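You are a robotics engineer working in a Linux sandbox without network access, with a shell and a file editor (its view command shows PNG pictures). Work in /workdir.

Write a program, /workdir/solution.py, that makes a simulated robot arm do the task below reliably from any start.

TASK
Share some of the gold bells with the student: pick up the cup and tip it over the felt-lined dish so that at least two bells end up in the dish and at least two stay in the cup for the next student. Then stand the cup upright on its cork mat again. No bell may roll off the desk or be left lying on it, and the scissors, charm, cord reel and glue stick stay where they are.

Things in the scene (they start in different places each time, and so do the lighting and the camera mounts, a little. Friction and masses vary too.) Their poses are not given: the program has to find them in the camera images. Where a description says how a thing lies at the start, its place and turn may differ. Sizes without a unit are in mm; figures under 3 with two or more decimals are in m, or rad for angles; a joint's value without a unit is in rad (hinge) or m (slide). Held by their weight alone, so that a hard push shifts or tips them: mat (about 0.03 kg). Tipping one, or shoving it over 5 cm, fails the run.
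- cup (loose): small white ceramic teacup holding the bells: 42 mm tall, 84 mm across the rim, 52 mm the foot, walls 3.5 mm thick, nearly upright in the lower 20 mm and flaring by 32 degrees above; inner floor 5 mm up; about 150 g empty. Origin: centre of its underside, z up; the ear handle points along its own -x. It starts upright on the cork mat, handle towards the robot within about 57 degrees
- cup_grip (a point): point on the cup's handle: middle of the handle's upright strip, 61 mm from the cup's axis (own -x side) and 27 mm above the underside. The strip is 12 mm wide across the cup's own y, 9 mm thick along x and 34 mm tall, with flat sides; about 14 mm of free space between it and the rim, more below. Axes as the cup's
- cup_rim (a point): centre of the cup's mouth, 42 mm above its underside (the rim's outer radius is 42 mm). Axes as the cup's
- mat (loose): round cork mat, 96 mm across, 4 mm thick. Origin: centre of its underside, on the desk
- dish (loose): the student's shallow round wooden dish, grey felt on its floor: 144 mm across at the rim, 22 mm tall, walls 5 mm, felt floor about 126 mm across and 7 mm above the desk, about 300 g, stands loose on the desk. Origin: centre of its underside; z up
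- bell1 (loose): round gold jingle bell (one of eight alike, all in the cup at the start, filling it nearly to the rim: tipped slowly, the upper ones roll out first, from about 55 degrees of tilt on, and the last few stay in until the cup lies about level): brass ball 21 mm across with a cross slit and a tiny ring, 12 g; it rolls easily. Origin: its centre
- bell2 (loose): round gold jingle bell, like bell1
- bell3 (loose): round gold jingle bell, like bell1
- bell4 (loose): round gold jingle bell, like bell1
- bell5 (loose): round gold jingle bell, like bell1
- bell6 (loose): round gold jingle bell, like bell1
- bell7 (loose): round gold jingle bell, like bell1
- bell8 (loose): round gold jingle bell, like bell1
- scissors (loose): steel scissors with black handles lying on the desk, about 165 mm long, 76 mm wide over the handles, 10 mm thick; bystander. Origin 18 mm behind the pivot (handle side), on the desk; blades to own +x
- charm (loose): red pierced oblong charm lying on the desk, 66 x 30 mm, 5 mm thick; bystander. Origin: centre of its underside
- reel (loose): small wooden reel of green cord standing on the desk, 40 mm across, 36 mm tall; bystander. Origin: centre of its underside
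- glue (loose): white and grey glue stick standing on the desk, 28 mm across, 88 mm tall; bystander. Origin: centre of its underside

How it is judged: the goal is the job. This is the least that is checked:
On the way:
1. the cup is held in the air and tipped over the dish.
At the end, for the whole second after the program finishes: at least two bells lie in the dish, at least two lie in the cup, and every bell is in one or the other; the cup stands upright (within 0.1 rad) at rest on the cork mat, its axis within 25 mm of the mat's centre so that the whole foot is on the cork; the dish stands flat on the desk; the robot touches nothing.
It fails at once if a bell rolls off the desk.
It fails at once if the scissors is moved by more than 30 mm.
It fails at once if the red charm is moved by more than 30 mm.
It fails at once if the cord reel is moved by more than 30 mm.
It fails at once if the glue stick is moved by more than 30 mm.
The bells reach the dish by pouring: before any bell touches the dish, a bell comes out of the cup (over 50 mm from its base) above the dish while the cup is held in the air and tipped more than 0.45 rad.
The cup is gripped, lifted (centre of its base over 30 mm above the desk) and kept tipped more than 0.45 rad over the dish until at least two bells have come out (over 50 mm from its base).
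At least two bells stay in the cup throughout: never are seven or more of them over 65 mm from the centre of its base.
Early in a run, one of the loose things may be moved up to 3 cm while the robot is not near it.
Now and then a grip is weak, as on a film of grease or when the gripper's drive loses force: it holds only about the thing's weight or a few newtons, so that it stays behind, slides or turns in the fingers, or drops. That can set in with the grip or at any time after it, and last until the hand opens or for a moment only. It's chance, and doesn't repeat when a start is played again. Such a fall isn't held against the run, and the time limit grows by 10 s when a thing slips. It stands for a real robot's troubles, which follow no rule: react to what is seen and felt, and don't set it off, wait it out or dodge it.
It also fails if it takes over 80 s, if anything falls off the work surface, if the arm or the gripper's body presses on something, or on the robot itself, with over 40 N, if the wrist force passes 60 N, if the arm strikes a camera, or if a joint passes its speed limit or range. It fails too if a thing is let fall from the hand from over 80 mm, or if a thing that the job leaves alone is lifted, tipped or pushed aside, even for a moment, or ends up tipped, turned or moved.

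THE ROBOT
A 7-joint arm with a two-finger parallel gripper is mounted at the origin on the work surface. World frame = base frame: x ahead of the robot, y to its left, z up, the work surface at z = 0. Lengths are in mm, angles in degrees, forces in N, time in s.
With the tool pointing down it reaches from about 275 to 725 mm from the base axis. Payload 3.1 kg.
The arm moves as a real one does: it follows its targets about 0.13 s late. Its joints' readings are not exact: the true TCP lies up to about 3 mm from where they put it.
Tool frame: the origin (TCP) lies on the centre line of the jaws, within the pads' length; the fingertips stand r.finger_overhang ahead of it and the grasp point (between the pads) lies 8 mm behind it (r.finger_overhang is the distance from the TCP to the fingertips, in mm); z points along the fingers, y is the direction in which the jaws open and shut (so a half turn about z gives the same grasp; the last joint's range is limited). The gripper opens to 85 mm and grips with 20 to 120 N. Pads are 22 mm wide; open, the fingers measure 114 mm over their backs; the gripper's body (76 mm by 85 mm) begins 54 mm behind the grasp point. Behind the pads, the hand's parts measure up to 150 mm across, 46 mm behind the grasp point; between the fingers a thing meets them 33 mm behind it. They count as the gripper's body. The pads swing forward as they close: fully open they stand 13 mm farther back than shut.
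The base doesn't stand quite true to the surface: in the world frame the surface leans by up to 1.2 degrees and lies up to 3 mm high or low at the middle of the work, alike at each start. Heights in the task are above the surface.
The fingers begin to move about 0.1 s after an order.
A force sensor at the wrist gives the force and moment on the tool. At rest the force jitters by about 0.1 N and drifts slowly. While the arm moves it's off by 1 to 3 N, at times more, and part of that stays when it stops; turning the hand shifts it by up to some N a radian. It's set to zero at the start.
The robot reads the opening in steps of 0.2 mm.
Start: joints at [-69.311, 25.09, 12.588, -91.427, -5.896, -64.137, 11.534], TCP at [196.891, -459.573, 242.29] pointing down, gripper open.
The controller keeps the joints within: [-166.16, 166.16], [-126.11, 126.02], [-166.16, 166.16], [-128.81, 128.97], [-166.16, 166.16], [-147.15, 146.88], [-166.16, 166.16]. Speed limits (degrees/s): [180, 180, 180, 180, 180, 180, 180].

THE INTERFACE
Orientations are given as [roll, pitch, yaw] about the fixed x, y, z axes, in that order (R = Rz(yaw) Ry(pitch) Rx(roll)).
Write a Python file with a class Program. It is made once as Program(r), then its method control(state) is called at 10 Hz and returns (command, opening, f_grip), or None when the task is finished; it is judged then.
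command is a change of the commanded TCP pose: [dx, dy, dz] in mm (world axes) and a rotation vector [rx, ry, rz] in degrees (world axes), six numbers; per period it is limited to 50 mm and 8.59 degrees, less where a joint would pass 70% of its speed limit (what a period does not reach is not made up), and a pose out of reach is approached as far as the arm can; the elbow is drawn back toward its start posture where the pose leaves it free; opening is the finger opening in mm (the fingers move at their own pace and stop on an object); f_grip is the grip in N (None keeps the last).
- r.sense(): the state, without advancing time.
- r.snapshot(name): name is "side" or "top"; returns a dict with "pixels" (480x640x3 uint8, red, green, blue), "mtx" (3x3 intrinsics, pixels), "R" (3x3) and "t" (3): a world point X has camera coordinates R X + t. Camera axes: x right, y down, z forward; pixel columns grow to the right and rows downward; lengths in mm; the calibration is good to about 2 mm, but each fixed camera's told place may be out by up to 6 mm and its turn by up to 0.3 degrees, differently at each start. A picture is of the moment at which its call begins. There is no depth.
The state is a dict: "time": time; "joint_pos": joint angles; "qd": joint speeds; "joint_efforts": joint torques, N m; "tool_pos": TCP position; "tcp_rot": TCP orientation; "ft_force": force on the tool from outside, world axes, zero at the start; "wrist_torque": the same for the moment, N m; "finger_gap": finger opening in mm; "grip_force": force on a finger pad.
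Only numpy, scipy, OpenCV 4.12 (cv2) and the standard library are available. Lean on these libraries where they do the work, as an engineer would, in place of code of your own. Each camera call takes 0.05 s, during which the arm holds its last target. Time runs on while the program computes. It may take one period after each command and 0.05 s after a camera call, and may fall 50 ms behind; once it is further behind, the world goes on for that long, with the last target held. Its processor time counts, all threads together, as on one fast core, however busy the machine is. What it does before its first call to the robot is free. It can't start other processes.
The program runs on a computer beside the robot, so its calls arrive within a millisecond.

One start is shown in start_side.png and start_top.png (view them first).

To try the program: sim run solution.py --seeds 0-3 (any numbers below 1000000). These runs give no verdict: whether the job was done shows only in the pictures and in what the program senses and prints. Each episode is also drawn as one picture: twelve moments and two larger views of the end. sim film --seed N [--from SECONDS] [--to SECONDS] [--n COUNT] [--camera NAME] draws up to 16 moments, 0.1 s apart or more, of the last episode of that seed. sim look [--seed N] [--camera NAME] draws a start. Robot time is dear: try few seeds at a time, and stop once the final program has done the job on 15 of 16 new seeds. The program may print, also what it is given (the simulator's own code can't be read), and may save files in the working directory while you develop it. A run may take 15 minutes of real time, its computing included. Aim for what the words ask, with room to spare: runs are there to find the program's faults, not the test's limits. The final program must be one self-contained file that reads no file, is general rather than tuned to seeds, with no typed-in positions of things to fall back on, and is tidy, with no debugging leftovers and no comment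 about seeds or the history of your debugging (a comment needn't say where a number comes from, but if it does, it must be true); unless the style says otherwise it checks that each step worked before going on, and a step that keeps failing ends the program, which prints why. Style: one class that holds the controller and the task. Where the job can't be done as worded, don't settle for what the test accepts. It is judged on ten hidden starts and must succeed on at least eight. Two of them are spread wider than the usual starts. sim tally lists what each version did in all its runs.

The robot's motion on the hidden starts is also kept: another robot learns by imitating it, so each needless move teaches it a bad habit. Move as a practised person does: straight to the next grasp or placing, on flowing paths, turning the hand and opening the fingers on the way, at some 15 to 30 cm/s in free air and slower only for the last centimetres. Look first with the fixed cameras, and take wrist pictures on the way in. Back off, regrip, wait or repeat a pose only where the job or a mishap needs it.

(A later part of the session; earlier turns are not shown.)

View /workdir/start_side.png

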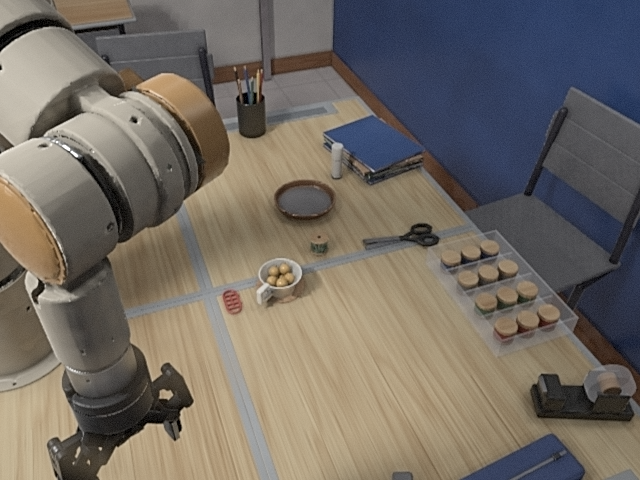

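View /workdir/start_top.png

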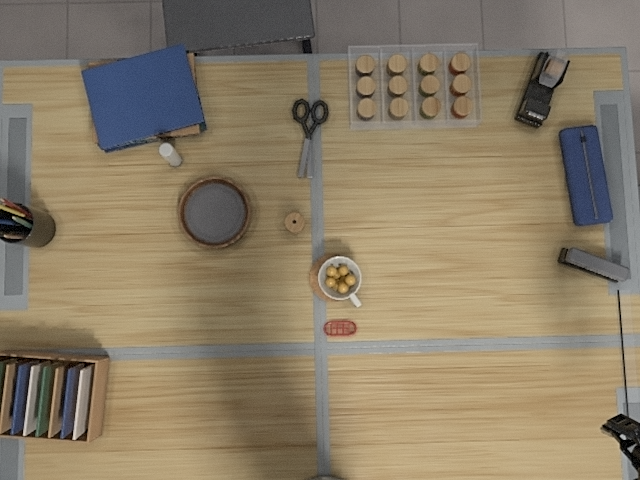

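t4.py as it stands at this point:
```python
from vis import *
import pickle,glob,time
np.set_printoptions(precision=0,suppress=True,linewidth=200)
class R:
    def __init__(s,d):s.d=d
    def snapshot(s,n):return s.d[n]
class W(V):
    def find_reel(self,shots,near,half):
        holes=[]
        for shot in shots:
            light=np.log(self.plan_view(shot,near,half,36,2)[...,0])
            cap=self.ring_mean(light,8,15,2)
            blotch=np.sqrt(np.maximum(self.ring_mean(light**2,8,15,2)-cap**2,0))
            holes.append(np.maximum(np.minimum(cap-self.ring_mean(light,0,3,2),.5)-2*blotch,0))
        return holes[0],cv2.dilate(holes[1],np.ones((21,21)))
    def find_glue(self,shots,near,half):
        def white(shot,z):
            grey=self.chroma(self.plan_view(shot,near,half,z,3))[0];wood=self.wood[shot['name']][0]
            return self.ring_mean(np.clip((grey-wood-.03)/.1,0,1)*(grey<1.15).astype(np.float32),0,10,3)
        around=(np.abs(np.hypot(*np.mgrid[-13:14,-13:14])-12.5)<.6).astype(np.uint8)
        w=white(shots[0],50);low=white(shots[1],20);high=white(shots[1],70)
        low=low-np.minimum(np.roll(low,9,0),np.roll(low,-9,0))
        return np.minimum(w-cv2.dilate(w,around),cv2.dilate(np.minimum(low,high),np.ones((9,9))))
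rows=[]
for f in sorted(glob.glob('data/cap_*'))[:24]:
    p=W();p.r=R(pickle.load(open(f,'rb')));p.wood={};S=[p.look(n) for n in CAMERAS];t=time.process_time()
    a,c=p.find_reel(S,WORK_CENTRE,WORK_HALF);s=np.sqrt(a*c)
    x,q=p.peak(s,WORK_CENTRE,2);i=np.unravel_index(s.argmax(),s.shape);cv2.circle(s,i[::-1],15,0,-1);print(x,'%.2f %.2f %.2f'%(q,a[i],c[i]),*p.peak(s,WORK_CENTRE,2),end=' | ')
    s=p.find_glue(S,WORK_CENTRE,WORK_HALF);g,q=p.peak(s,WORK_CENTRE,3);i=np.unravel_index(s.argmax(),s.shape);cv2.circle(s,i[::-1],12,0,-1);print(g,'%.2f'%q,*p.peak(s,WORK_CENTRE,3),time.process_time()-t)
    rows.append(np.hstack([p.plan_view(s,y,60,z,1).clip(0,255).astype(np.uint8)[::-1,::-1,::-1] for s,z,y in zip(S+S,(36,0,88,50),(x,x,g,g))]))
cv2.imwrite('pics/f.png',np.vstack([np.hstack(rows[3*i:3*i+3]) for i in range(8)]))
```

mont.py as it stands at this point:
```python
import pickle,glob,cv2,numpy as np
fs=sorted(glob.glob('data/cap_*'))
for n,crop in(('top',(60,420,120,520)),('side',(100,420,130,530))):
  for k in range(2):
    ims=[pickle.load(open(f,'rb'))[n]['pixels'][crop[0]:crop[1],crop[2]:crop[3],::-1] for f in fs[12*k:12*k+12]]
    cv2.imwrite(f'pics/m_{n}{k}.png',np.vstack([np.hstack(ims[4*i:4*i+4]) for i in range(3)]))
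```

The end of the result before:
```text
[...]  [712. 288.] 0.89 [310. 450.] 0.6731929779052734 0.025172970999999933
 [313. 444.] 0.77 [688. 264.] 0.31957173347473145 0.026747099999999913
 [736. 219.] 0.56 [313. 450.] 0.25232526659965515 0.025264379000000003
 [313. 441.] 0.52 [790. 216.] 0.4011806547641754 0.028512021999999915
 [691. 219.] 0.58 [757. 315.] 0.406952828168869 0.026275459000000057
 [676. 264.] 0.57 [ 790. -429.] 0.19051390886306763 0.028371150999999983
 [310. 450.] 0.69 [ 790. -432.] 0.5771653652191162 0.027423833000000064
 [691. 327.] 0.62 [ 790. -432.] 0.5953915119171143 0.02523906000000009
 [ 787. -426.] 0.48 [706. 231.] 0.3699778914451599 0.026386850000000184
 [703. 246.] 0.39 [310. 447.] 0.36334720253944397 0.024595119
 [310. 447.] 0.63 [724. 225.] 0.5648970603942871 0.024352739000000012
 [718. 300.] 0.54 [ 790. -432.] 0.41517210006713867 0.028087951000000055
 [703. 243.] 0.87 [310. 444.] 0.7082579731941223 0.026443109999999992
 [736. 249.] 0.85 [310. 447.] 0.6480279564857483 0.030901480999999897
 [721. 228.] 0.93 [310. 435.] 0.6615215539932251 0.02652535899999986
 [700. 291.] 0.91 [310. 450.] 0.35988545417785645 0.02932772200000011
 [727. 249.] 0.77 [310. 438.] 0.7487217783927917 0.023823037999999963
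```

```bash
cd /workdir; python3 - <<'E'
s=open('t4.py').read()
a=s.index('    def find_glue');b=s.index('rows=[]')
s=s[:a]+'''    def find_glue(self,shots,near,half):
        top=shots[0]
        grey,red=self.tones(top,near,half,50,3)
        blue=cv2.GaussianBlur(np.log(self.plan_view(top,near,half,50,3)[...,2]),(0,0),1.5)
        wood=(np.abs(grey)<.4).astype(np.float32)
        around=(np.abs(np.hypot(*np.mgrid[-13:14,-13:14])-12.5)<.6).astype(np.uint8)
        pale=np.clip(grey,0,1)*np.clip((blue-self.ring_mean(blue,27,39,3))/.1+.5,0,1)
        pale=self.ring_mean(pale,0,13,3)
        return (pale-cv2.dilate(pale,around))*self.ring_mean(wood,27,42,3)
'''+s[b:]
open('t4.py','w').write(s)
E
python3 t4.py | cut -d'|' -f2
```

```text
 [727. 285.] 0.77 [ 790. -303.] 0.3531130850315094 0.09758961700000002
 [721. 285.] 0.84 [703.  57.] 0.370007187128067 0.03899418399999999
 [736. 255.] 0.82 [316. 450.] 0.4396222233772278 0.025329489000000094
 [700. 249.] 0.87 [310. 450.] 0.6458293199539185 0.02527098899999991
 [703. 324.] 0.77 [ 790. -450.] 0.48453131318092346 0.027479239000000044
 [706. 282.] 0.84 [310. 447.] 0.6935767531394958 0.02672437900000002
 [718. 270.] 0.87 [478. 162.] 0.11748795956373215 0.02558373200000008
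 [712. 291.] 0.88 [310. 450.] 0.5453925728797913 0.026660408999999996
 [697. 255.] 0.87 [721.  90.] 0.4711657762527466 0.026178661999999964
 [742. 213.] 0.81 [574.   3.] 0.6097741723060608 0.0255471089999999
 [733. 291.] 0.69 [ 790. -450.] 0.5909954905509949 0.025541888999999873
 [694. 213.] 0.85 [ 790. -447.] 0.5807625651359558 0.024493509000000024
 [682. 261.] 0.87 [ 490. -165.] 0.1701788604259491 0.023350957999999977
 [700. 300.] 0.88 [724.  78.] 0.338520884513855 0.024519709
 [697. 330.] 0.77 [769.   6.] 0.6324478387832642 0.0250181089999999
 [718. 240.] 0.83 [790.   3.] 0.5599130392074585 0.025483308999999954
 [712. 255.] 0.84 [790.   6.] 0.5242817401885986 0.025148388999999938
 [730. 234.] 0.84 [ 790. -450.] 0.47852200269699097 0.023238407999999877
 [772.   0.] 0.54 [721. 306.] 0.5209110975265503 0.023159138000000024
 [703. 237.] 0.87 [313. 450.] 0.5382043719291687 0.023175989999999924
 [739. 255.] 0.87 [445.   6.] 0.3911377787590027 0.02600137899999999
 [727. 228.] 0.89 [310. 450.] 0.42837536334991455 0.02387037000000003
 [700. 291.] 0.81 [ 790. -450.] 0.4983389675617218 0.023979237999999903
 [730. 243.] 0.84 [727. 120.] 0.5473771095275879 0.024284632000000084
```

```bash
cd /workdir; cat > solution.py <<'E'
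"""Pour some of the bells from the teacup into the dish and stand the cup back on its mat.

The hand comes straight down and pinches the flat sides of the handle. Every motion is planned
for the cup, as a posture [x, y, clearance above the desk, heading, tilt], and is a sum of
overlapping smooth strokes, so that one move flows into the next. Units: mm, degrees, N, s.
"""
import cv2
import numpy as np
from scipy.ndimage import gaussian_filter1d
from scipy.spatial.transform import Rotation

# The robot and its cell
PERIOD = 0.1
START_TCP = np.array([196.891, -459.573, 242.29])
TOOL_LENGTH = 349.0                     # wrist centre to TCP
DESK = (-5.55, 0.0095, -0.0072)         # desk height a + b x + c y, measured by touching it
WORK_CENTRE, WORK_HALF = np.array([550.0, 0.0]), np.array([240, 450])   # area searched
CAMERAS = ("top", "side")
CAMERA_TRUST = {"top": np.array([0.55, 0.7]), "side": np.array([0.45, 0.3])}   # along x, y

# The things
BELLS = 8
MAT_TOP, MAT_RADIUS = 4.0, 48.0
CUP_HEIGHT, RIM_RADIUS, FOOT_RADIUS = 42.0, 42.0, 26.0
CUP_PROFILE = ((0.0, FOOT_RADIUS), (20.0, 28.3), (CUP_HEIGHT, RIM_RADIUS))      # height, radius
HANDLE_BARS = (((-65.5, -56.5), (10, 44)), ((-65.5, -40), (37, 44)), ((-65.5, -28), (10, 17)))
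CUP_WINDOW = 72                         # half size of the cup's template
DISH_TOP, DISH_RADIUS, FELT_TOP, FELT_RADIUS = 22.0, 72.0, 7.0, 63.0
REEL_TOP, REEL_RADIUS, GLUE_TOP, GLUE_RADIUS = 36.0, 20.0, 88.0, 14.0

# The way the job is done
X, Y, Z, HEADING, TILT = range(5)
GRIP = np.array([-59.0, 0.0, 19.0])     # the TCP in the cup's frame
OPENING, GRIP_FORCE = 42.0, 80.0
HANDLE_GAP = (8.5, 14.0)                # finger gap when the handle is held
SPEED = 280.0
HOVER = 60.0                            # the fingertips pass over the cup
CARRY = 22.0                            # low, so that a slipping cup meets the desk before it spills
OVER_DISH, POUR_CLEARANCE = 34.0, 23.0
SPOUT = 60.0                            # bearing of the pouring lip from the cup's own +x
POUR_TILTS = (62.0, 69.0, 73.0)         # the upper bells are out by the first; the rest are retries
WRIST_REACH = 590.0                     # comfortable distance of the wrist from the base axis
MAX_MISHAPS = 4


class Program:
    def __init__(self, r):
        self.r = r
        self.state = r.sense()
        self.wood = {}                  # colour of the desk in each camera
        self.bias = {}                  # correction to what each camera sees
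        self.sharpness = {}             # quality of each camera's unobstructed fit to the cup
        self.cup = self.mat = self.dish = self.reel = self.glue = None
        self.side = 1                   # +1: pour over the cup's left lip, -1: over its right

        heading = self.state["tcp_rot"][2]
        origin = START_TCP - self.turn(heading).apply(GRIP)
        self.goal = np.array([*origin[:2], origin[2] - self.desk(origin), heading, 0.0])
        self.strokes = []
        self.clock = 0.0
        self.sent = [self.tool_pose(self.goal)] * 4
        self.opening = OPENING
        self.holding = False
        self.tare = np.zeros(2)
        self.loads = []
        self.steps = self.task()

    # ---------------------------------------------------------------- controller

    def control(self, state):
        self.state = state
        try:
            next(self.steps)
        except StopIteration:
            return None
        except RuntimeError as reason:
            print(f"Stopped at {state['time']:.1f} s: {reason}")
            return None
        self.clock += PERIOD
        position, rotation = self.tool_pose(self.posture())
        last_position, last_rotation = self.sent[-1]
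        shift, twist = position - last_position, rotation * last_rotation.inv()
        self.sent = self.sent[1:] + [(position, rotation)]
        return np.r_[shift, twist.as_rotvec(degrees=True)], self.opening, GRIP_FORCE

    @staticmethod
    def turn(heading):
        return Rotation.from_euler("z", heading, degrees=True)

    @staticmethod
    def along(heading):
        return np.stack([np.cos(np.radians(heading)), np.sin(np.radians(heading))], -1)

    @staticmethod
    def bearing(xy):
        return np.degrees(np.arctan2(xy[1], xy[0]))

    @staticmethod
    def desk(xy):
        return DESK[0] + DESK[1] * xy[0] + DESK[2] * xy[1]

    def tool_pose(self, posture):
        """TCP pose for a posture. The cup tilts about its lip, its lowest point keeping its height."""
        spout = np.r_[self.along(self.side * SPOUT), 0.0]
        heading = self.turn(posture[HEADING])
        cup = heading * Rotation.from_rotvec(posture[TILT] * np.cross([0, 0, 1], spout), degrees=True)
        lip = RIM_RADIUS * spout + [0, 0, CUP_HEIGHT]
        lip_height = max(0.0, cup.apply(lip - FOOT_RADIUS * spout)[2])
        lip_place = posture[:3] + heading.apply(RIM_RADIUS * spout) + [0, 0, self.desk(posture) + lip_height]
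        return lip_place + cup.apply(GRIP - lip), cup * Rotation.from_euler("x", 180, degrees=True)

    def stroke(self, duration, delay=0.0, xy=None, z=None, heading=None, tilt=None, detour=None):
        """Schedule a smooth move of the given parts of the posture, on top of those under way."""
        goal = self.goal.copy()
        for index, value in ((slice(0, 2), xy), (Z, z), (HEADING, heading), (TILT, tilt)):
            if value is not None:
                goal[index] = value
        path = np.linspace(self.goal - goal, np.zeros(5), 2 if detour is None else len(detour))
        self.strokes.append((self.clock + delay, duration, path if detour is None else path + detour))
        self.goal = goal

    def posture(self):
        self.strokes = [s for s in self.strokes if self.clock < s[0] + s[1] - 1e-6]
        posture = self.goal.copy()
        for start, duration, path in self.strokes:
            done = self.ease(self.clock - start, duration)
            posture += [np.interp(done, np.linspace(0, 1, len(path)), part) for part in path.T]
        return posture

    @staticmethod
    def ease(time, duration):
        """Share of a stroke done: gathers speed, cruises, and slows down."""
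        ramp = min(0.7, duration / 2)
        time = np.clip(time, 0, duration)

        def travelled(t):
            t = max(t, 0.0)
            return t - ramp / 2 if t > ramp else (t - ramp / np.pi * np.sin(np.pi * t / ramp)) / 2

        return (travelled(time) - travelled(time - duration + ramp)) / (duration - ramp)

    @staticmethod
    def travel_time(distance):
        return min(0.7 + distance / SPEED, 0.5 + 0.065 * np.sqrt(distance)) if distance < 200 else 0.7 + distance / SPEED

    def halt(self):
        self.goal, self.strokes = self.posture(), []

    def run(self, seconds=None, press_limit=None):
        """Let the strokes run, for a time or to their end. False if a slip or a contact cut them short."""
        if seconds is None:
            seconds = max((s[0] + s[1] for s in self.strokes), default=self.clock) - self.clock
        free = self.state["ft_force"][2]
        for _ in range(int(np.ceil(seconds / PERIOD - 1e-6))):
            yield
            pressed = press_limit is not None and self.state["ft_force"][2] - free > press_limit
            if pressed or (self.holding and self.slipping()):
                self.halt()
                return False
        return True

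    # ---------------------------------------------------------------- touch

    def moment(self):
        """Moment about the tool's x and y, less the part that comes with the sensor's force error."""
        to_tool = Rotation.from_euler("xyz", self.state["tcp_rot"], degrees=True).inv()
        force, torque = to_tool.apply([self.state["ft_force"], self.state["wrist_torque"]])
        return torque[:2] - 0.031 * np.array([-force[1], force[0]])

    def handle_held(self):
        return HANDLE_GAP[0] < self.state["finger_gap"] < HANDLE_GAP[1]

    def slipping(self):
        return not self.handle_held() or self.state["grip_force"] < GRIP_FORCE / 4

    # ---------------------------------------------------------------- vision

    def look(self):
        shots = []
        for name in CAMERAS:
            shot = dict(self.r.snapshot(name), name=name)
            shot["eye"] = -shot["R"].T @ shot["t"]
            if name not in self.wood:
                view = self.plan_view(shot, WORK_CENTRE, WORK_HALF, 0, 6)
                self.wood[name] = [float(np.median(c)) for c in self.chroma(view)]
            shots.append(shot)
        return shots

    def plan_view(self, shot, centre, half, height, step=1.0):
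        """The picture projected on the plane at a height above the desk; rows along x, columns along y."""
        nx, ny = (np.broadcast_to(half, 2) / step).astype(int)
        corner = centre - self.bias.get(shot["name"], 0) - step * np.array([nx, ny])
        grid = np.array([[0, step, corner[0]], [step, 0, corner[1]],
                         [step * DESK[2], step * DESK[1], self.desk(corner) + height]])
        warp = shot["mtx"] @ (shot["R"] @ grid + np.outer(shot["t"], [0, 0, 1]))
        view = cv2.warpPerspective(shot["pixels"], warp, (2 * ny + 1, 2 * nx + 1),
                                   flags=cv2.INTER_LINEAR | cv2.WARP_INVERSE_MAP,
                                   borderMode=cv2.BORDER_REPLICATE)
        return view.astype(np.float32) + 4

    @staticmethod
    def chroma(view):
        red, green, blue = cv2.split(view)
        return 2 * blue / (red + green), red / green

    def tones(self, shot, *window):
        """Plan views of greyness (china and felt 1, desk 0, gold -1) and redness (cork 1, desk 0)."""
        grey, red = self.chroma(self.plan_view(shot, *window))
        wood = self.wood[shot["name"]]
        return np.clip((grey - wood[0]) / 0.17, -1, 1), np.clip((red - wood[1]) / 0.09, -1, 1)

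    @staticmethod
    def ring(inner, outer, step=1.0):
        n = int(outer / step)
        radius = step * np.hypot(*np.mgrid[-n:n + 1, -n:n + 1])
        return ((radius >= inner) & (radius <= outer)).astype(np.uint8)

    def ring_mean(self, image, inner, outer, step=1.0):
        kernel = self.ring(inner, outer, step)
        return cv2.filter2D(image, -1, kernel / kernel.sum())

    @staticmethod
    def peak(score, centre, step=1.0):
        index = np.unravel_index(score.argmax(), score.shape)
        return centre + step * (np.array(index) - np.array(score.shape) // 2), float(score[index])

    @staticmethod
    def edges(image):
        return cv2.GaussianBlur(image, (0, 0), 1) - cv2.GaussianBlur(image, (0, 0), 4)

    def match_outline(self, image, mask, centre):
        """Where the mask's outline fits a plan view best, and how well (1: a perfect edge all round)."""
        outline = self.edges(mask)
        return self.peak(cv2.matchTemplate(image, outline, cv2.TM_CCORR) / np.vdot(outline, mask), centre)

    def circle(self, height, radius):
        return np.c_[radius * self.along(np.arange(0, 360, 9)), np.full(40, height)]

    def silhouette(self, shot, parts, origin, half, height):
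        """Plan view mask of convex parts that stand at origin (x, y, height above the desk)."""
        eye = shot["eye"] - origin - [0, 0, self.desk(origin)]
        mask = np.zeros((2 * half + 1, 2 * half + 1), np.uint8)
        for part in parts:
            flat = eye + (part - eye) * (height - origin[2] - eye[2]) / (part[:, 2:] - eye[2])
            hull = cv2.convexHull(np.round((flat[:, 1::-1] + half) * 16).astype(np.int32))
            cv2.fillConvexPoly(mask, hull, 1, shift=4)
        return mask.astype(np.float32)

    def cup_mask(self, shot, origin, heading=None):
        rings = [self.circle(*level) for level in CUP_PROFILE]
        parts = [np.vstack(rings[:2]), np.vstack(rings[1:])]
        if heading is not None:
            turn = self.turn(heading)
            parts += [turn.apply([(x, y, z) for x in xs for y in (-6, 6) for z in zs]) for xs, zs in HANDLE_BARS]
        return self.silhouette(shot, parts, origin, CUP_WINDOW, origin[2] + CUP_HEIGHT)

    def china(self, shot, origin, span=0):
        return np.maximum(self.tones(shot, origin[:2], CUP_WINDOW + span, origin[2] + CUP_HEIGHT)[0], 0)

    def spot_cup(self, top):
        """Rough place of the cup: a white ring with gold inside and desk outside."""
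        grey = self.tones(top, WORK_CENTRE, WORK_HALF, MAT_TOP + CUP_HEIGHT, 3)[0]
        ring = self.ring_mean(grey, 32, 41, 3)
        rest = np.maximum(self.ring_mean(grey, 0, 24, 3), self.ring_mean(grey, 46, 55, 3))
        xy, score = self.peak(ring - np.maximum(rest, 0), WORK_CENTRE, 3)
        return xy if score > 0.35 else None

    def fit_cup(self, shot, origin, span):
        return self.match_outline(self.china(shot, origin, span), self.cup_mask(shot, origin), origin[:2])

    def fit_heading(self, shots, origin, guess, spread):
        views = [(shot, self.edges(self.china(shot, origin))) for shot in shots]

        def best(headings):
            return max(headings, key=lambda h: sum(np.vdot(v, self.cup_mask(s, origin, h)) for s, v in views))

        return best(best(guess + np.arange(-spread, spread + 1, 6)) + np.arange(-4, 5))

    def track_cup(self, shots, origin):
        """Place of an upright cup near origin and the shots that show it, or None if it is hidden."""
        fits = [(shot, *self.fit_cup(shot, origin, 38)) for shot in shots]
        fits = [(shot, xy, quality / self.sharpness[shot["name"]]) for shot, xy, quality in fits]
        fits = [fit for fit in fits if fit[2] > 0.55]
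        if not fits:
            return None
        return max(fits, key=lambda fit: fit[2])[1], [fit[0] for fit in fits]

    def find_mat(self, shots, near):
        """The cork's edge, as far as the cup and the arm leave it in sight."""
        half, span = 58, 55
        radius = np.hypot(*np.mgrid[-half:half + 1, -half:half + 1]) - MAT_RADIUS
        edge = (np.clip(-radius / 2, -1, 1) * (np.abs(radius) < 7)).astype(np.float32)
        score = 0
        for shot in shots:
            grey, red = self.tones(shot, near, half + span, MAT_TOP)
            score = score + cv2.matchTemplate((red - 0.4) * (grey < 0.3), edge / np.abs(edge).sum(), cv2.TM_CCORR)
        return self.peak(score, near)

    def spot_dish(self, top):
        """Rough place of the dish: a grey disc in a wooden ring."""
        grey = self.tones(top, WORK_CENTRE, WORK_HALF, FELT_TOP, 3)[0]
        felt = np.minimum(self.ring_mean(grey, 48, 61, 3), self.ring_mean(grey, 0, 48, 3))
        xy, score = self.peak(felt - np.maximum(self.ring_mean(grey, 65, 76, 3), -0.3), WORK_CENTRE, 3)
        return xy if score > 0.7 else None

    def fit_dish(self, shot):
        origin, half = np.r_[self.dish, 0], 76
        felt, mouth = (self.silhouette(shot, [self.circle(*level)], origin, half, FELT_TOP)
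                       for level in ((FELT_TOP, FELT_RADIUS), (DISH_TOP, DISH_RADIUS - 5)))
        grey = np.maximum(self.tones(shot, self.dish, half + 40, FELT_TOP)[0], 0)
        return self.match_outline(grey, felt * mouth, self.dish)

    def track_dish(self, shots):
        for shot in shots:
            xy, quality = self.fit_dish(shot)
            if quality > 0.35:
                self.dish = xy
                return

    def find_reel(self, shots, near, half):
        """A dark hole in a plain cap, seen at the reel's height by both cameras."""
        holes = []
        for shot in shots:
            light = np.log(self.plan_view(shot, near, half, REEL_TOP, 2)[..., 0])
            cap = self.ring_mean(light, 8, 15, 2)
            blotches = np.sqrt(np.maximum(self.ring_mean(light ** 2, 8, 15, 2) - cap ** 2, 0))
            holes.append(np.maximum(np.minimum(cap - self.ring_mean(light, 0, 3, 2), 0.5) - 2 * blotches, 0))
        xy, score = self.peak(np.sqrt(holes[0] * cv2.dilate(holes[1], self.ring(0, 22, 2))), near, 2)
        return xy if score > 0.28 else None

    def find_glue(self, shots, near, half):
        """A small pale blob on the bare desk, which the side camera sees standing up."""
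        top, side = shots
        grey = self.tones(top, near, half, 50, 3)[0]
        light = cv2.GaussianBlur(np.log(self.plan_view(top, near, half, 50, 3)[..., 2]), (0, 0), 1.5)
        brighter = np.clip((light - self.ring_mean(light, 27, 39, 3)) / 0.1 + 0.5, 0, 1)
        pale = self.ring_mean(np.maximum(grey, 0) * brighter, 0, 13, 3)
        bare = self.ring_mean((np.abs(grey) < 0.4).astype(np.float32), 27, 42, 3)
        column = np.min([self.tones(side, near, half, z, 3)[0] for z in (20, 45, 70)], 0)
        standing = np.clip(2 * cv2.dilate(self.ring_mean(column, 0, 8, 3), self.ring(0, 15, 3)), 0.3, 1)
        xy, score = self.peak((pale - cv2.dilate(pale, self.ring(36, 39, 3))) * bare * standing, near, 3)
        return xy if score > 0.35 else None

    def count_poured(self, shots):
        """Number of bells in the dish, or None if the arm hides it from both cameras."""
        for shot in shots:
            centre, quality = self.fit_dish(shot)
            if quality < 0.3 or np.linalg.norm(centre - self.dish) > 15:
                continue
            gold = self.ring_mean(-self.tones(shot, centre, 56, FELT_TOP + 10.5)[0], 0, 8)
            gold[self.ring(0, 56) == 0] = -1
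            count = 0
            while gold.max() > 0.1 and count < BELLS:
                cv2.circle(gold, cv2.minMaxLoc(gold)[3], 17, -1, -1)
                count += 1
            return count
        return None

    def survey(self):
        """Find everything, and let the cup set the two cameras in agreement."""
        shots = self.look()
        rough = self.spot_cup(shots[0])
        if rough is None:
            raise RuntimeError("the cup is not in sight")
        fits = {shot["name"]: self.fit_cup(shot, np.r_[rough, MAT_TOP], 25) for shot in shots}
        xy = sum(CAMERA_TRUST[name] * fit[0] for name, fit in fits.items())
        self.bias = {name: xy - fit[0] for name, fit in fits.items()}
        self.sharpness = {name: max(fit[1], 0.25) for name, fit in fits.items()}
        origin = np.r_[xy, MAT_TOP]
        self.cup = np.r_[origin, self.fit_heading(shots, origin, self.bearing(xy), 108)]
        self.mat = self.find_mat(shots, xy)[0]
        self.dish = self.spot_dish(shots[0])
        if self.dish is None:
            raise RuntimeError("the dish is not in sight")
        self.reel = self.find_reel(shots, WORK_CENTRE, WORK_HALF)
        self.glue = self.find_glue(shots, WORK_CENTRE, WORK_HALF)

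    def update_cup(self, shots):
        """Follow the standing cup if it has been moved. False if it is not in sight."""
        seen = self.track_cup(shots, self.cup[:3])
        if seen is not None and np.linalg.norm(seen[0] - self.cup[:2]) > 3:
            origin = np.r_[seen[0], self.cup[Z]]
            self.cup = np.r_[origin, self.fit_heading(seen[1], origin, self.cup[HEADING], 42)]
        return seen is not None

    def update_scene(self, shots):
        self.track_dish(shots)
        if self.reel is not None and (reel := self.find_reel(shots, self.reel, 64)) is not None:
            self.reel = reel
        if self.glue is not None and (glue := self.find_glue(shots, self.glue, 84)) is not None:
            self.glue = glue

    # ---------------------------------------------------------------- planning

    def clearance_needed(self, xy, heading):
        """Height at which the upright cup and the hand clear what stands near each given place."""
        hand = xy + GRIP[0] * self.along(heading)
        need = np.full(len(xy), CARRY if self.reel is not None else REEL_TOP + 12)
        for place, radius, height, cup_room, hand_room in (
                (self.dish, DISH_RADIUS, OVER_DISH, 38, 30),
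                (self.reel, REEL_RADIUS, REEL_TOP + 12, 52, 42),
                (self.glue, GLUE_RADIUS, GLUE_TOP + 12, 60, 75)):
            if place is not None:
                near = ((np.linalg.norm(xy - place, axis=1) < radius + cup_room)
                        | (np.linalg.norm(hand - place, axis=1) < radius + hand_room))
                need[near] = np.maximum(need[near], height)
        return need

    def route(self, xy, heading):
        """The gentlest arc to a place that keeps the cup low: rows of x, y, clearance."""
        share = np.linspace(0, 1, 61)
        chord = xy - self.goal[:2]
        across = self.along(self.bearing(chord) + 90)
        headings = self.goal[HEADING] + share * (heading - self.goal[HEADING])
        options = []
        for bow in np.linspace(-0.25, 0.25, 11) * np.linalg.norm(chord):
            points = self.goal[:2] + np.outer(share, chord) + np.outer(bow * np.sin(np.pi * share), across)
            need = self.clearance_needed(points, headings)
            apart = np.linalg.norm(points[:, None] - points, axis=2)
            heights = np.max(need - 0.4 * np.maximum(apart - 8, 0), axis=1)
            reach = np.linalg.norm(points, axis=1)
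            strain = max(0, 420 - reach.min()) + max(0, reach.max() - max(690, reach[0], reach[-1]))
            options.append((heights.mean() + 0.1 * abs(bow) + strain, np.c_[points, heights]))
        points = min(options, key=lambda option: option[0])[1]
        points[:, Z] = gaussian_filter1d(points[:, Z], 2, mode="nearest")
        return points

    def pouring_place(self):
        """Place and heading that put the lip over the middle of the dish, the wrist within easy reach."""
        def option(direction):
            xy = self.dish - (RIM_RADIUS + 5) * self.along(direction)
            heading = direction - self.side * SPOUT
            position, rotation = self.tool_pose(np.r_[xy, POUR_CLEARANCE, heading, POUR_TILTS[0]])
            wrist = position - rotation.apply([0, 0, TOOL_LENGTH])
            return abs(np.hypot(*wrist[:2]) - WRIST_REACH), xy, heading

        directions = self.bearing(self.dish) + self.side * np.arange(55, 140, 5)
        return min(map(option, directions), key=lambda o: o[0])[1:]

    def carry(self, xy, heading, delay):
        """Schedule the rise to carrying height and the trip to a place; returns the time to arrival."""
        points = self.route(xy, heading)
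        rise = points[0, Z] - self.goal[Z]
        self.stroke(0.4 + abs(rise) / 100, z=points[0, Z])
        delay = max(delay, 0.1 + rise / 100)
        duration = max(self.travel_time(np.linalg.norm(np.diff(points, axis=0), axis=1).sum()),
                       0.7 + abs(heading - self.goal[HEADING]) / 70)
        detour = np.zeros((len(points), 5))
        detour[:, :3] = points - np.linspace(points[0], points[-1], len(points))
        self.stroke(duration, delay, xy=xy, z=points[-1, Z], heading=heading, detour=detour)
        return delay + duration

    # ---------------------------------------------------------------- the task

    def pick_up(self):
        """Come down on the handle, checking the cup's place on the way in, and pinch it."""
        self.opening = OPENING
        duration = self.travel_time(np.linalg.norm(self.cup[:2] - self.goal[:2]))
        self.stroke(duration, xy=self.cup[:2], heading=self.cup[HEADING])
        self.stroke(duration, z=self.cup[Z] + HOVER)
        yield from self.run(duration - 0.7)
        self.update_cup(self.look())
        moved = np.linalg.norm(self.cup[:2] - self.goal[:2])
        self.stroke(0.7, xy=self.cup[:2], heading=self.cup[HEADING])
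        self.stroke(0.9, 0.5 if moved else 0.35, z=self.cup[Z])
        yield from self.run(0.6)
        if not (yield from self.run(press_limit=8)):
            return False
        yield from self.run(0.1)
        self.tare = self.moment()
        self.opening = 0.0
        yield
        self.update_scene(self.look())
        for _ in range(8):
            yield
            if self.state["grip_force"] > 0.8 * GRIP_FORCE:
                break
        self.holding = self.handle_held()
        return self.holding

    def pour(self, tilt):
        """Carry the cup to the dish and tip it; returns as the cup begins to come upright."""
        self.side = -1 if self.dish[1] > 0 else 1
        arrival = self.carry(*self.pouring_place(), delay=0.25)
        if not (yield from self.run(arrival - 0.4)):
            return False
        self.stroke(1.4, tilt=38)
        self.stroke(1.1, 0.4, z=POUR_CLEARANCE)
        self.stroke(0.7 + (tilt - 38) / 14, 0.7, tilt=tilt)
        return (yield from self.run()) and (yield from self.run(0.3))

    def bring_back(self):
        self.stroke(1.4, tilt=0)
        arrival = self.carry(self.mat, self.goal[HEADING], delay=0.8)
        return (yield from self.run(arrival - 0.5))

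    def set_down(self):
        self.stroke(0.9, 0.3, z=MAT_TOP + 0.3)
        yield from self.run(press_limit=8)
        yield from self.run(0.2)
        self.cup = np.r_[self.goal[:2], MAT_TOP, self.goal[HEADING]]
        self.holding = False
        self.opening = OPENING
        yield from self.run(0.3)
        self.stroke(0.8, z=MAT_TOP + HOVER + 10)
        yield from self.run()

    def task(self):
        self.survey()
        if not (yield from self.pick_up()):
            raise RuntimeError("no grip")
        if not (yield from self.pour(POUR_TILTS[0])):
            raise RuntimeError("slip in pour")
        if not (yield from self.bring_back()):
            raise RuntimeError("slip back")
        shots = self.look()
        print("count", self.count_poured(shots), [self.fit_dish(s) for s in shots], self.find_mat(shots, self.mat))
        yield from self.set_down()
        shots = self.look()
        print("count", self.count_poured(shots), "cup", self.cup, self.track_cup(shots, self.cup[:3])[0], self.mat)
E
cat > devtail.py <<'E'

import pickle, time as _t, os
_Base = Program
class Program(_Base):
    def __init__(s, r):
        s.log=[]; s.pics=[]; super().__init__(r)
    def look(s):
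        S=super().look(); s.pics.append((s.state['time'],s.posture(),S)); return S
    def survey(s):
        super().survey(); np.set_printoptions(precision=1,suppress=True,legacy='1.25')
        print('cup',s.cup,'mat',s.mat-s.cup[:2],'dish',s.dish,'reel',s.reel,'glue',s.glue)
    def inject(s,o): return o
    def control(s, st):
        o=super().control(st)
        s.log.append(dict(st=st,posture=s.posture(),holding=s.holding,tare=s.tare,m=s.moment(),sent=s.sent[-1][0],dish=s.dish,opening=s.opening))
        if o is None:
            end=[dict(s.r.snapshot(n),name=n) for n in CAMERAS]
            name='runs/%s_%d.pkl'%(TAG,round(s.pics[0][2][0]['eye'][0]*100))
            keep={k:getattr(s,k) for k in('wood','bias','sharpness','cup','mat','dish','reel','glue','side')}
            pickle.dump((s.log,s.pics,end,keep),open(name,'wb')); print('dish',s.dish,name)
            return o
        return s.inject(o)
E
mkdir -p runs; cat > go.sh <<'E'
#!/bin/bash
# go.sh tag seeds [extra]
( cat solution.py; echo "TAG='$1'"; cat devtail.py $3 ) > dev.py; sim run dev.py --seeds $2 | grep -v '^  printed' | sed 's/(forces smoothed.*limit)//'
E
chmod +x go.sh
cat > t5.py <<'E'
from solution import *
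import pickle,glob,time
np.set_printoptions(precision=0,suppress=True,linewidth=200)
class R:
    def __init__(s,d):s.d=d
    def snapshot(s,n):return s.d[n]
    def sense(s):return s.d['state']
for f in sorted(glob.glob('data/cap_*')):
    p=Program(R(pickle.load(open(f,'rb'))));t=time.process_time();p.survey();t=time.process_time()-t;S=p.look()
    print(p.cup,p.mat-p.cup[:2],p.dish,[(a-p.dish,round(b,2)) for a,b in map(p.fit_dish,S)],p.reel,p.glue,p.count_poured(S),round(t,2))
E
python3 t5.py
```

```text
[ 451. -247.    4.  -22.] [13. -8.] [613. 357.] [(array([ 1., -2.]), 0.44), (array([-2., -7.]), 0.54)] [642.  26.] None 0 0.09
[495. 263.   4.  48.] [-10. -14.] [484. -90.] [(array([5., 0.]), 0.42), (array([ 5., -3.]), 0.46)] [574.  -8.] [718. 282.] 0 0.06
[601.  57.   4. -22.] [-4. -2.] [ 556. -117.] [(array([ 2., -4.]), 0.39), (array([ 4., -4.]), 0.42)] [ 708. -136.] [736. 255.] 3 0.07
[ 566. -274.    4.   10.] [9. 4.] [520. 165.] [(array([3., 2.]), 0.46), (array([ 4., -7.]), 0.5)] [596.  22.] [700. 249.] 0 0.07
[ 543. -158.    4.   -8.] [-14.  -8.] [649. 150.] [(array([ 2., -3.]), 0.45), (array([-1.,  1.]), 0.57)] [646. -10.] [703. 324.] 0 0.07
[493. 167.   4.   7.] [  3. -15.] [ 649. -261.] [(array([ 2., -2.]), 0.43), (array([ 4., -4.]), 0.45)] [592.  -4.] [703. 282.] 2 0.07
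[470. 132.   4. -33.] [ 4. 10.] [ 688. -129.] [(array([5., 0.]), 0.41), (array([ 1., -5.]), 0.47)] [612.  16.] [718. 273.] 0 0.06
[ 490. -228.    4.  -17.] [1. 1.] [484. 276.] [(array([3., 1.]), 0.48), (array([-1., -2.]), 0.54)] [594.   8.] [712. 291.] 0 0.06
[568. 192.   4. -52.] [1. 1.] [ 676. -177.] [(array([5., 0.]), 0.47), (array([4., 0.]), 0.45)] [598.  26.] [694. 252.] 0 0.06
[ 617. -235.    4.  -72.] [ 0. -2.] [481.  63.] [(array([3., 0.]), 0.43), (array([-2., -3.]), 0.46)] [626.   8.] [739. 213.] 0 0.06
[587. 229.   4.   6.] [-11. -12.] [ 544. -216.] [(array([ 5., -1.]), 0.41), (array([-3., -4.]), 0.39)] [584.  -8.] [730. 297.] 1 0.06
[590.  64.   4.  19.] [-2.  2.] [ 421. -219.] [(array([-2., -3.]), 0.39), (array([ 3., -1.]), 0.4)] [500.  -8.] [697. 213.] 3 0.06
[ 525. -195.    4.  -41.] [-12.   2.] [505. 189.] [(array([ 1., -1.]), 0.49), (array([-2., -2.]), 0.61)] [546.  -4.] [679. 261.] 0 0.06
[ 480. -121.    4.  -22.] [-14.   6.] [415. 222.] [(array([ 2., -2.]), 0.43), (array([-4., -1.]), 0.53)] [636.  -2.] [697. 300.] 0 0.06
[ 598. -253.    4.  -10.] [-3. -6.] [679.  45.] [(array([ 4., -2.]), 0.44), (array([ 2., -5.]), 0.49)] [534. -36.] [697. 327.] 0 0.07
[544. 130.   4.   6.] [-11. -11.] [ 442. -237.] [(array([ 1., -4.]), 0.4), (array([2., 0.]), 0.49)] [542. -16.] [715. 240.] 1 0.07
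[594. 136.   4. -62.] [14.  2.] [ 430. -201.] [(array([ 2., -2.]), 0.43), (array([ 2., -4.]), 0.53)] [588.   0.] [715. 255.] 0 0.06
[ 621. -293.    4.  -34.] [-8.  6.] [445.  78.] [(array([ 4., -1.]), 0.42), (array([-1., -2.]), 0.54)] [588. -34.] [733. 234.] 0 0.06
[ 648. -116.    4.   59.] [8. 4.] [526. 267.] [(array([5., 0.]), 0.43), (array([3., 4.]), 0.53)] [578.  16.] [721. 306.] 0 0.06
[ 614. -206.    4.  -21.] [-11. -10.] [622. 321.] [(array([4., 3.]), 0.41), (array([2., 2.]), 0.46)] [622.  22.] [703. 237.] 1 0.06
[550. 222.   4.  71.] [-6.  4.] [ 574. -165.] [(array([ 4., -1.]), 0.41), (array([4., 1.]), 0.42)] [560. -36.] [736. 249.] 0 0.06
[ 445. -252.    4.  -43.] [ 1. -6.] [511.  69.] [(array([0., 1.]), 0.44), (array([-1., -6.]), 0.49)] [604. -64.] [727. 228.] 0 0.06
[ 611. -162.    4.   -5.] [-1. -3.] [511.  57.] [(array([3., 4.]), 0.42), (array([3., 1.]), 0.36)] [616. -48.] [700. 291.] 0 0.06
[466. 105.   4. -47.] [1. 0.] [ 544. -207.] [(array([5., 1.]), 0.43), (array([7., 2.]), 0.48)] [574. -18.] [727. 243.] 0 0.06
```

```bash
cd /workdir; cat > t6.py <<'E'
from solution import *
import pickle,glob,time
class R:
    def __init__(s,d):s.d=d
    def snapshot(s,n):return s.d[n]
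    def sense(s):return {'tcp_rot':[0,0,0]}
rows=[]
def show(p,S):
    row=[]
    for s in S:
        g,r=p.tones(s,p.dish,90,7);v=p.plan_view(s,p.dish,90,7).clip(0,255).astype(np.uint8)[...,::-1]
        G=cv2.cvtColor((g*127+128).astype(np.uint8),8);cv2.circle(G,(90,90),63,(0,0,255));row+=[v,G,cv2.cvtColor((r*127+128).astype(np.uint8),8)]
    rows.append(np.hstack(row))
for f in sorted(glob.glob('data/cap_*'))[1:24:3]:
    p=Program(R(pickle.load(open(f,'rb'))));p.survey();show(p,p.look())
for f in glob.glob('old/e1*'):
    log,pics=pickle.load(open(f,'rb'));p=Program(R(dict(zip(CAMERAS,pics[0][3]))));p.survey();show(p,pics[-1][3])
cv2.imwrite('pics/f.png',np.hstack([np.vstack(rows[:6]),np.vstack(rows[6:])]))
E
python3 t6.py
```

View /workdir/pics/f.png

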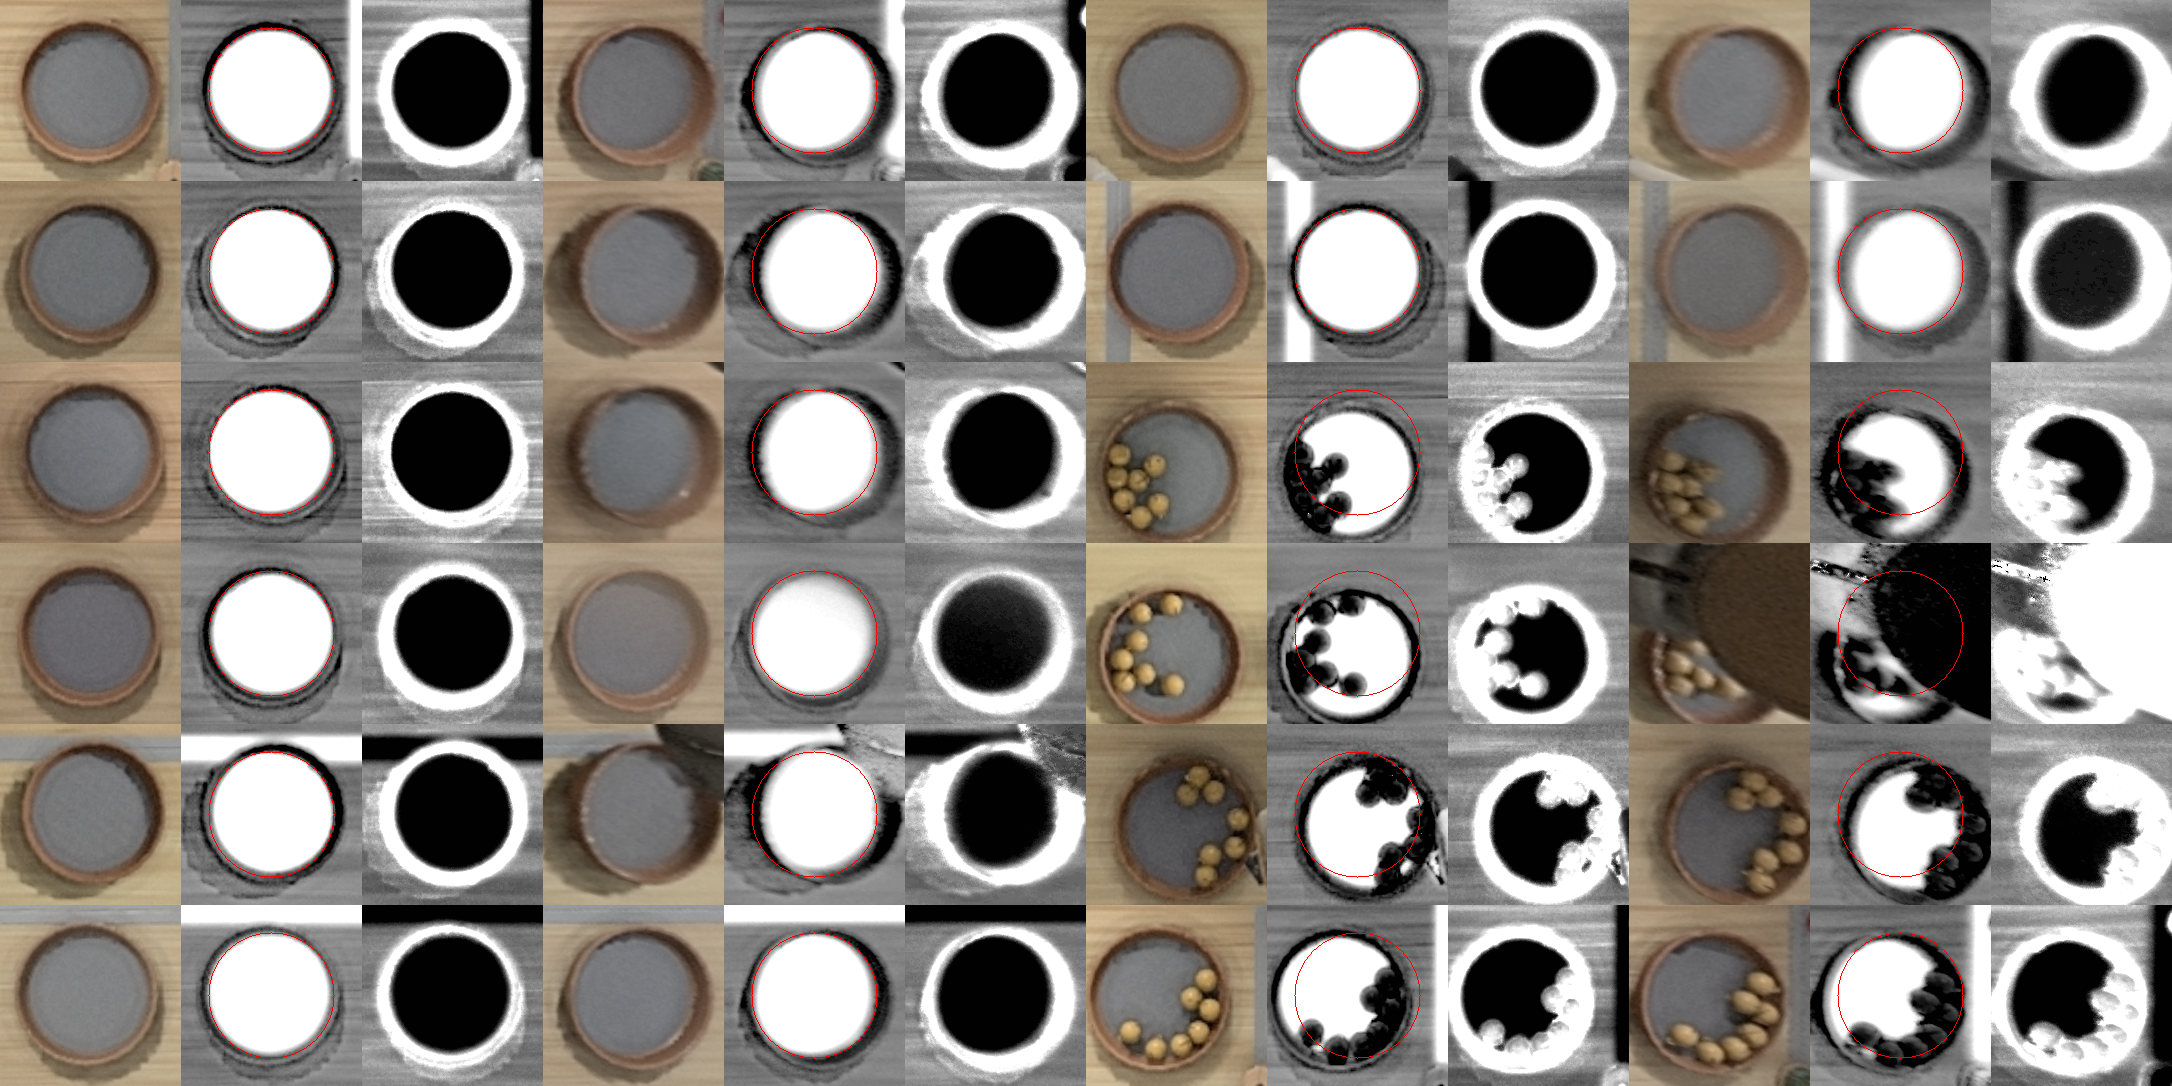

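```bash
cd /workdir; python3 - <<'E'
s=open('solution.py').read()
s=s.replace("22.0, 72.0, 7.0, 63.0","22.0, 72.0, 7.0, 60.5")
s=s.replace("""            gold = self.ring_mean(-self.tones(shot, centre, 56, FELT_TOP + 10.5)[0], 0, 8)
            gold[self.ring(0, 56) == 0] = -1
            count = 0
            while gold.max() > 0.1 and count < BELLS:""","""            red, green, blue = cv2.split(self.plan_view(shot, centre, 58, FELT_TOP + 10.5))
            gold = self.ring_mean(np.log(green * green / (red * blue)), 0, 7) * self.ring(0, 58)
            count, enough = 0, max(0.2, 0.7 * gold.max())
            while gold.max() > enough and count < BELLS:""")
s=s.replace("self.ring(0, 15, 3)), 0.3, 1)","self.ring(0, 15, 3)), 0.5, 1)").replace("* bare * standing, near, 3)\n        return xy if score > 0.35","* bare * standing, near, 3)\n        return xy if score > 0.3")
open('solution.py','w').write(s)
E
python3 t5.py | cut -c30-; sed -i 's/    row=\[\]/    row=[];p.track_dish(S);print([(p.count_poured([s]),round(p.fit_dish(s)[1],2)) for s in S])/' t6.py; python3 t6.py | tail -4;  ./go.sh a 0-5
```

```text
. -8.] [613. 357.] [(array([-1.,  1.]), 0.74), (array([-1., -5.]), 0.57)] [642.  26.] [730. 282.] 0 0.17
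14.] [484. -90.] [(array([ 0., -1.]), 0.72), (array([ 1., -2.]), 0.58)] [574.  -8.] [718. 282.] 0 0.07
.] [ 556. -117.] [(array([-1., -1.]), 0.68), (array([ 1., -2.]), 0.55)] [ 708. -136.] [736. 255.] 0 0.06
 4.] [520. 165.] [(array([0., 1.]), 0.83), (array([ 2., -6.]), 0.59)] [596.  22.] [700. 249.] 0 0.06
4.  -8.] [649. 150.] [(array([-1., -1.]), 0.81), (array([0., 3.]), 0.61)] [646. -10.] [703. 324.] 0 0.07
15.] [ 649. -261.] [(array([-2.,  0.]), 0.71), (array([ 1., -2.]), 0.57)] [592.  -4.] [703. 282.] 0 0.07
.] [ 688. -129.] [(array([ 1., -1.]), 0.71), (array([-1., -3.]), 0.62)] [612.  16.] [718. 273.] 0 0.07
 1.] [484. 276.] [(array([-1., -1.]), 0.84), (array([-1.,  0.]), 0.6)] [594.   8.] [712. 291.] 0 0.07
 [ 676. -177.] [(array([1., 0.]), 0.83), (array([2., 2.]), 0.58)] [598.  26.] [694. 252.] 0 0.07
. -2.] [481.  63.] [(array([-1.,  0.]), 0.76), (array([-2., -1.]), 0.53)] [626.   8.] [739. 213.] 0 0.07
12.] [ 544. -216.] [(array([1., 1.]), 0.71), (array([ 1., -3.]), 0.48)] [584.  -8.] [730. 297.] 0 0.07
.] [ 421. -219.] [(array([0., 1.]), 0.7), (array([-1.,  0.]), 0.57)] [500.  -8.] [697. 213.] 0 0.07
2.   2.] [505. 189.] [(array([-2.,  0.]), 0.84), (array([-2.,  0.]), 0.67)] [546.  -4.] [679. 261.] 0 0.06
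4.   6.] [415. 222.] [(array([-2.,  1.]), 0.74), (array([-4.,  0.]), 0.59)] [636.  -2.] [697. 300.] 0 0.06
. -6.] [679.  45.] [(array([ 1., -1.]), 0.77), (array([ 1., -3.]), 0.58)] [534. -36.] [697. 327.] 0 0.06
11.] [ 442. -237.] [(array([-1.,  0.]), 0.67), (array([-1.,  2.]), 0.68)] [542. -16.] [715. 240.] 0 0.06
.] [ 430. -201.] [(array([-2., -2.]), 0.75), (array([ 0., -3.]), 0.69)] [588.   0.] [715. 255.] 0 0.06
.  6.] [445.  78.] [(array([0., 2.]), 0.74), (array([-1.,  0.]), 0.65)] [588. -34.] [733. 234.] 0 0.06
 4.] [526. 267.] [(array([0., 0.]), 0.72), (array([2., 5.]), 0.57)] [578.  16.] [721. 306.] 0 0.06
1. -10.] [622. 321.] [(array([-1.,  2.]), 0.69), (array([0., 3.]), 0.53)] [622.  22.] [703. 237.] 0 0.06
.] [ 574. -165.] [(array([0., 1.]), 0.72), (array([-1.,  2.]), 0.54)] [560. -36.] [736. 249.] 0 0.06
. -6.] [511.  69.] [(array([ 1., -2.]), 0.82), (array([ 1., -6.]), 0.63)] [604. -64.] [727. 228.] 0 0.06
. -3.] [511.  57.] [(array([0., 1.]), 0.7), (array([-1.,  1.]), 0.45)] [616. -48.] [700. 291.] 0 0.07
 [ 544. -207.] [(array([1., 1.]), 0.76), (array([4., 4.]), 0.63)] [574. -18.] [727. 243.] 0 0.06
[(4, 0.57), (2, 0.4)]
[(3, 0.46), (None, 0.11)]
[(4, 0.42), (2, 0.35)]
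[(4, 0.43), (4, 0.37)]
seed 0: ran (17.2 s)
  peaks : {'wrist_N': 4.31, 'joint_speed': 0.47}
    cup [495.4 262.8   4.   47.9] mat [-10. -14.] dish [484. -90.] reel [574.  -8.] glue [718. 282.]
    count 4 [(array([ 488., -107.]), 0.5170119404792786), (array([ 490., -107.]), 0.4287724792957306)] (array([501.4, 288.8]), 0.20268195867538452)
    count 4 cup [485.4 248.8   4.   -2.5] [486.4 248.8] [485.4 248.8]
    dish [ 487. -108.] runs/a_44696.pkl
seed 1: ran (17.4 s)
  peaks : {'wrist_N': 4.37, 'joint_speed': 0.57}
    cup [ 450.8 -246.8    4.   -21.7] mat [13. -8.] dish [613. 357.] reel [642.  26.] glue [730. 282.]
    count 2 [(array([635., 347.]), 0.5389482975006104), (array([626., 355.]), 0.0699755996465683)] (array([ 462.8, -256.8]), 0.3918202221393585)
    count 4 cup [ 463.8 -254.8    4.   -31.3] [ 463.8 -253.8] [ 463.8 -254.8]
    dish [635. 348.] runs/a_42931.pkl
seed 2: ran (15.3 s)
  peaks : {'wrist_N': 6.43, 'joint_speed': 0.44}
    cup [600.7  57.2   4.  -21.6] mat [-4. -2.] dish [ 556. -117.] reel [ 708. -136.] glue [736. 255.]
    count 1 [(array([ 569., -105.]), 0.39593425393104553), (array([ 570., -105.]), 0.3673127293586731)] (array([598.7,  55.2]), 0.1419651359319687)
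    count 4 cup [596.7  55.2   4.   19.4] [598.7  57.2] [596.7  55.2]
    dish [ 570. -107.] runs/a_44071.pkl
seed 3: ran (16.3 s)
  peaks : {'wrist_N': 4.26, 'joint_speed': 0.49}
    cup [ 566.1 -273.7    4.    10.2] mat [9. 4.] dish [520. 165.] reel [596.  22.] glue [700. 249.]
    count 5 [(array([541., 157.]), 0.5265554189682007), (array([543., 150.]), 0.3713477849960327)] (array([ 576.1, -271.7]), 0.48273420333862305)
    count 5 cup [ 575.1 -269.7    4.    -8.7] [ 577.1 -273.7] [ 575.1 -269.7]
    dish [541. 158.] runs/a_45373.pkl
seed 4: ran (17.7 s)
  peaks : {'wrist_N': 6.47, 'joint_speed': 0.67}
    cup [492.6 167.4   4.    6.8] mat [  3. -15.] dish [ 649. -261.] reel [592.  -4.] glue [703. 282.]
    count 2 [(array([ 665., -269.]), 0.5333811640739441), (array([ 668., -270.]), 0.4112228453159332)] (array([497.6, 157.4]), 0.1904318481683731)
    count 2 cup [495.6 152.4   4.   37.9] [491.6 153.4] [495.6 152.4]
    dish [ 665. -270.] runs/a_43035.pkl
seed 5: ran (15.8 s)
  peaks : {'wrist_N': 4.06, 'joint_speed': 0.5}
    cup [ 543.  -158.3    4.    -8.3] mat [-14.  -8.] dish [649. 150.] reel [646. -10.] glue [703. 324.]
    count None [(array([622., 160.]), 0.6366973519325256), (array([623., 164.]), 0.175394207239151)] (array([ 531. , -166.3]), 0.36321887373924255)
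    count None cup [ 529.  -166.3    4.   -32.1] [ 528.  -167.3] [ 529.  -166.3]
    dish [648. 149.] runs/a_43933.pkl
seed 0 drawn, picture: /workdir/pics/film_53_0.png
seed 1 drawn, picture: /workdir/pics/film_53_1.png
seed 2 drawn, picture: /workdir/pics/film_53_2.png
seed 3 drawn, picture: /workdir/pics/film_53_3.png
seed 4 drawn, picture: /workdir/pics/film_53_4.png
seed 5 drawn, picture: /workdir/pics/film_53_5.png
6 run
```

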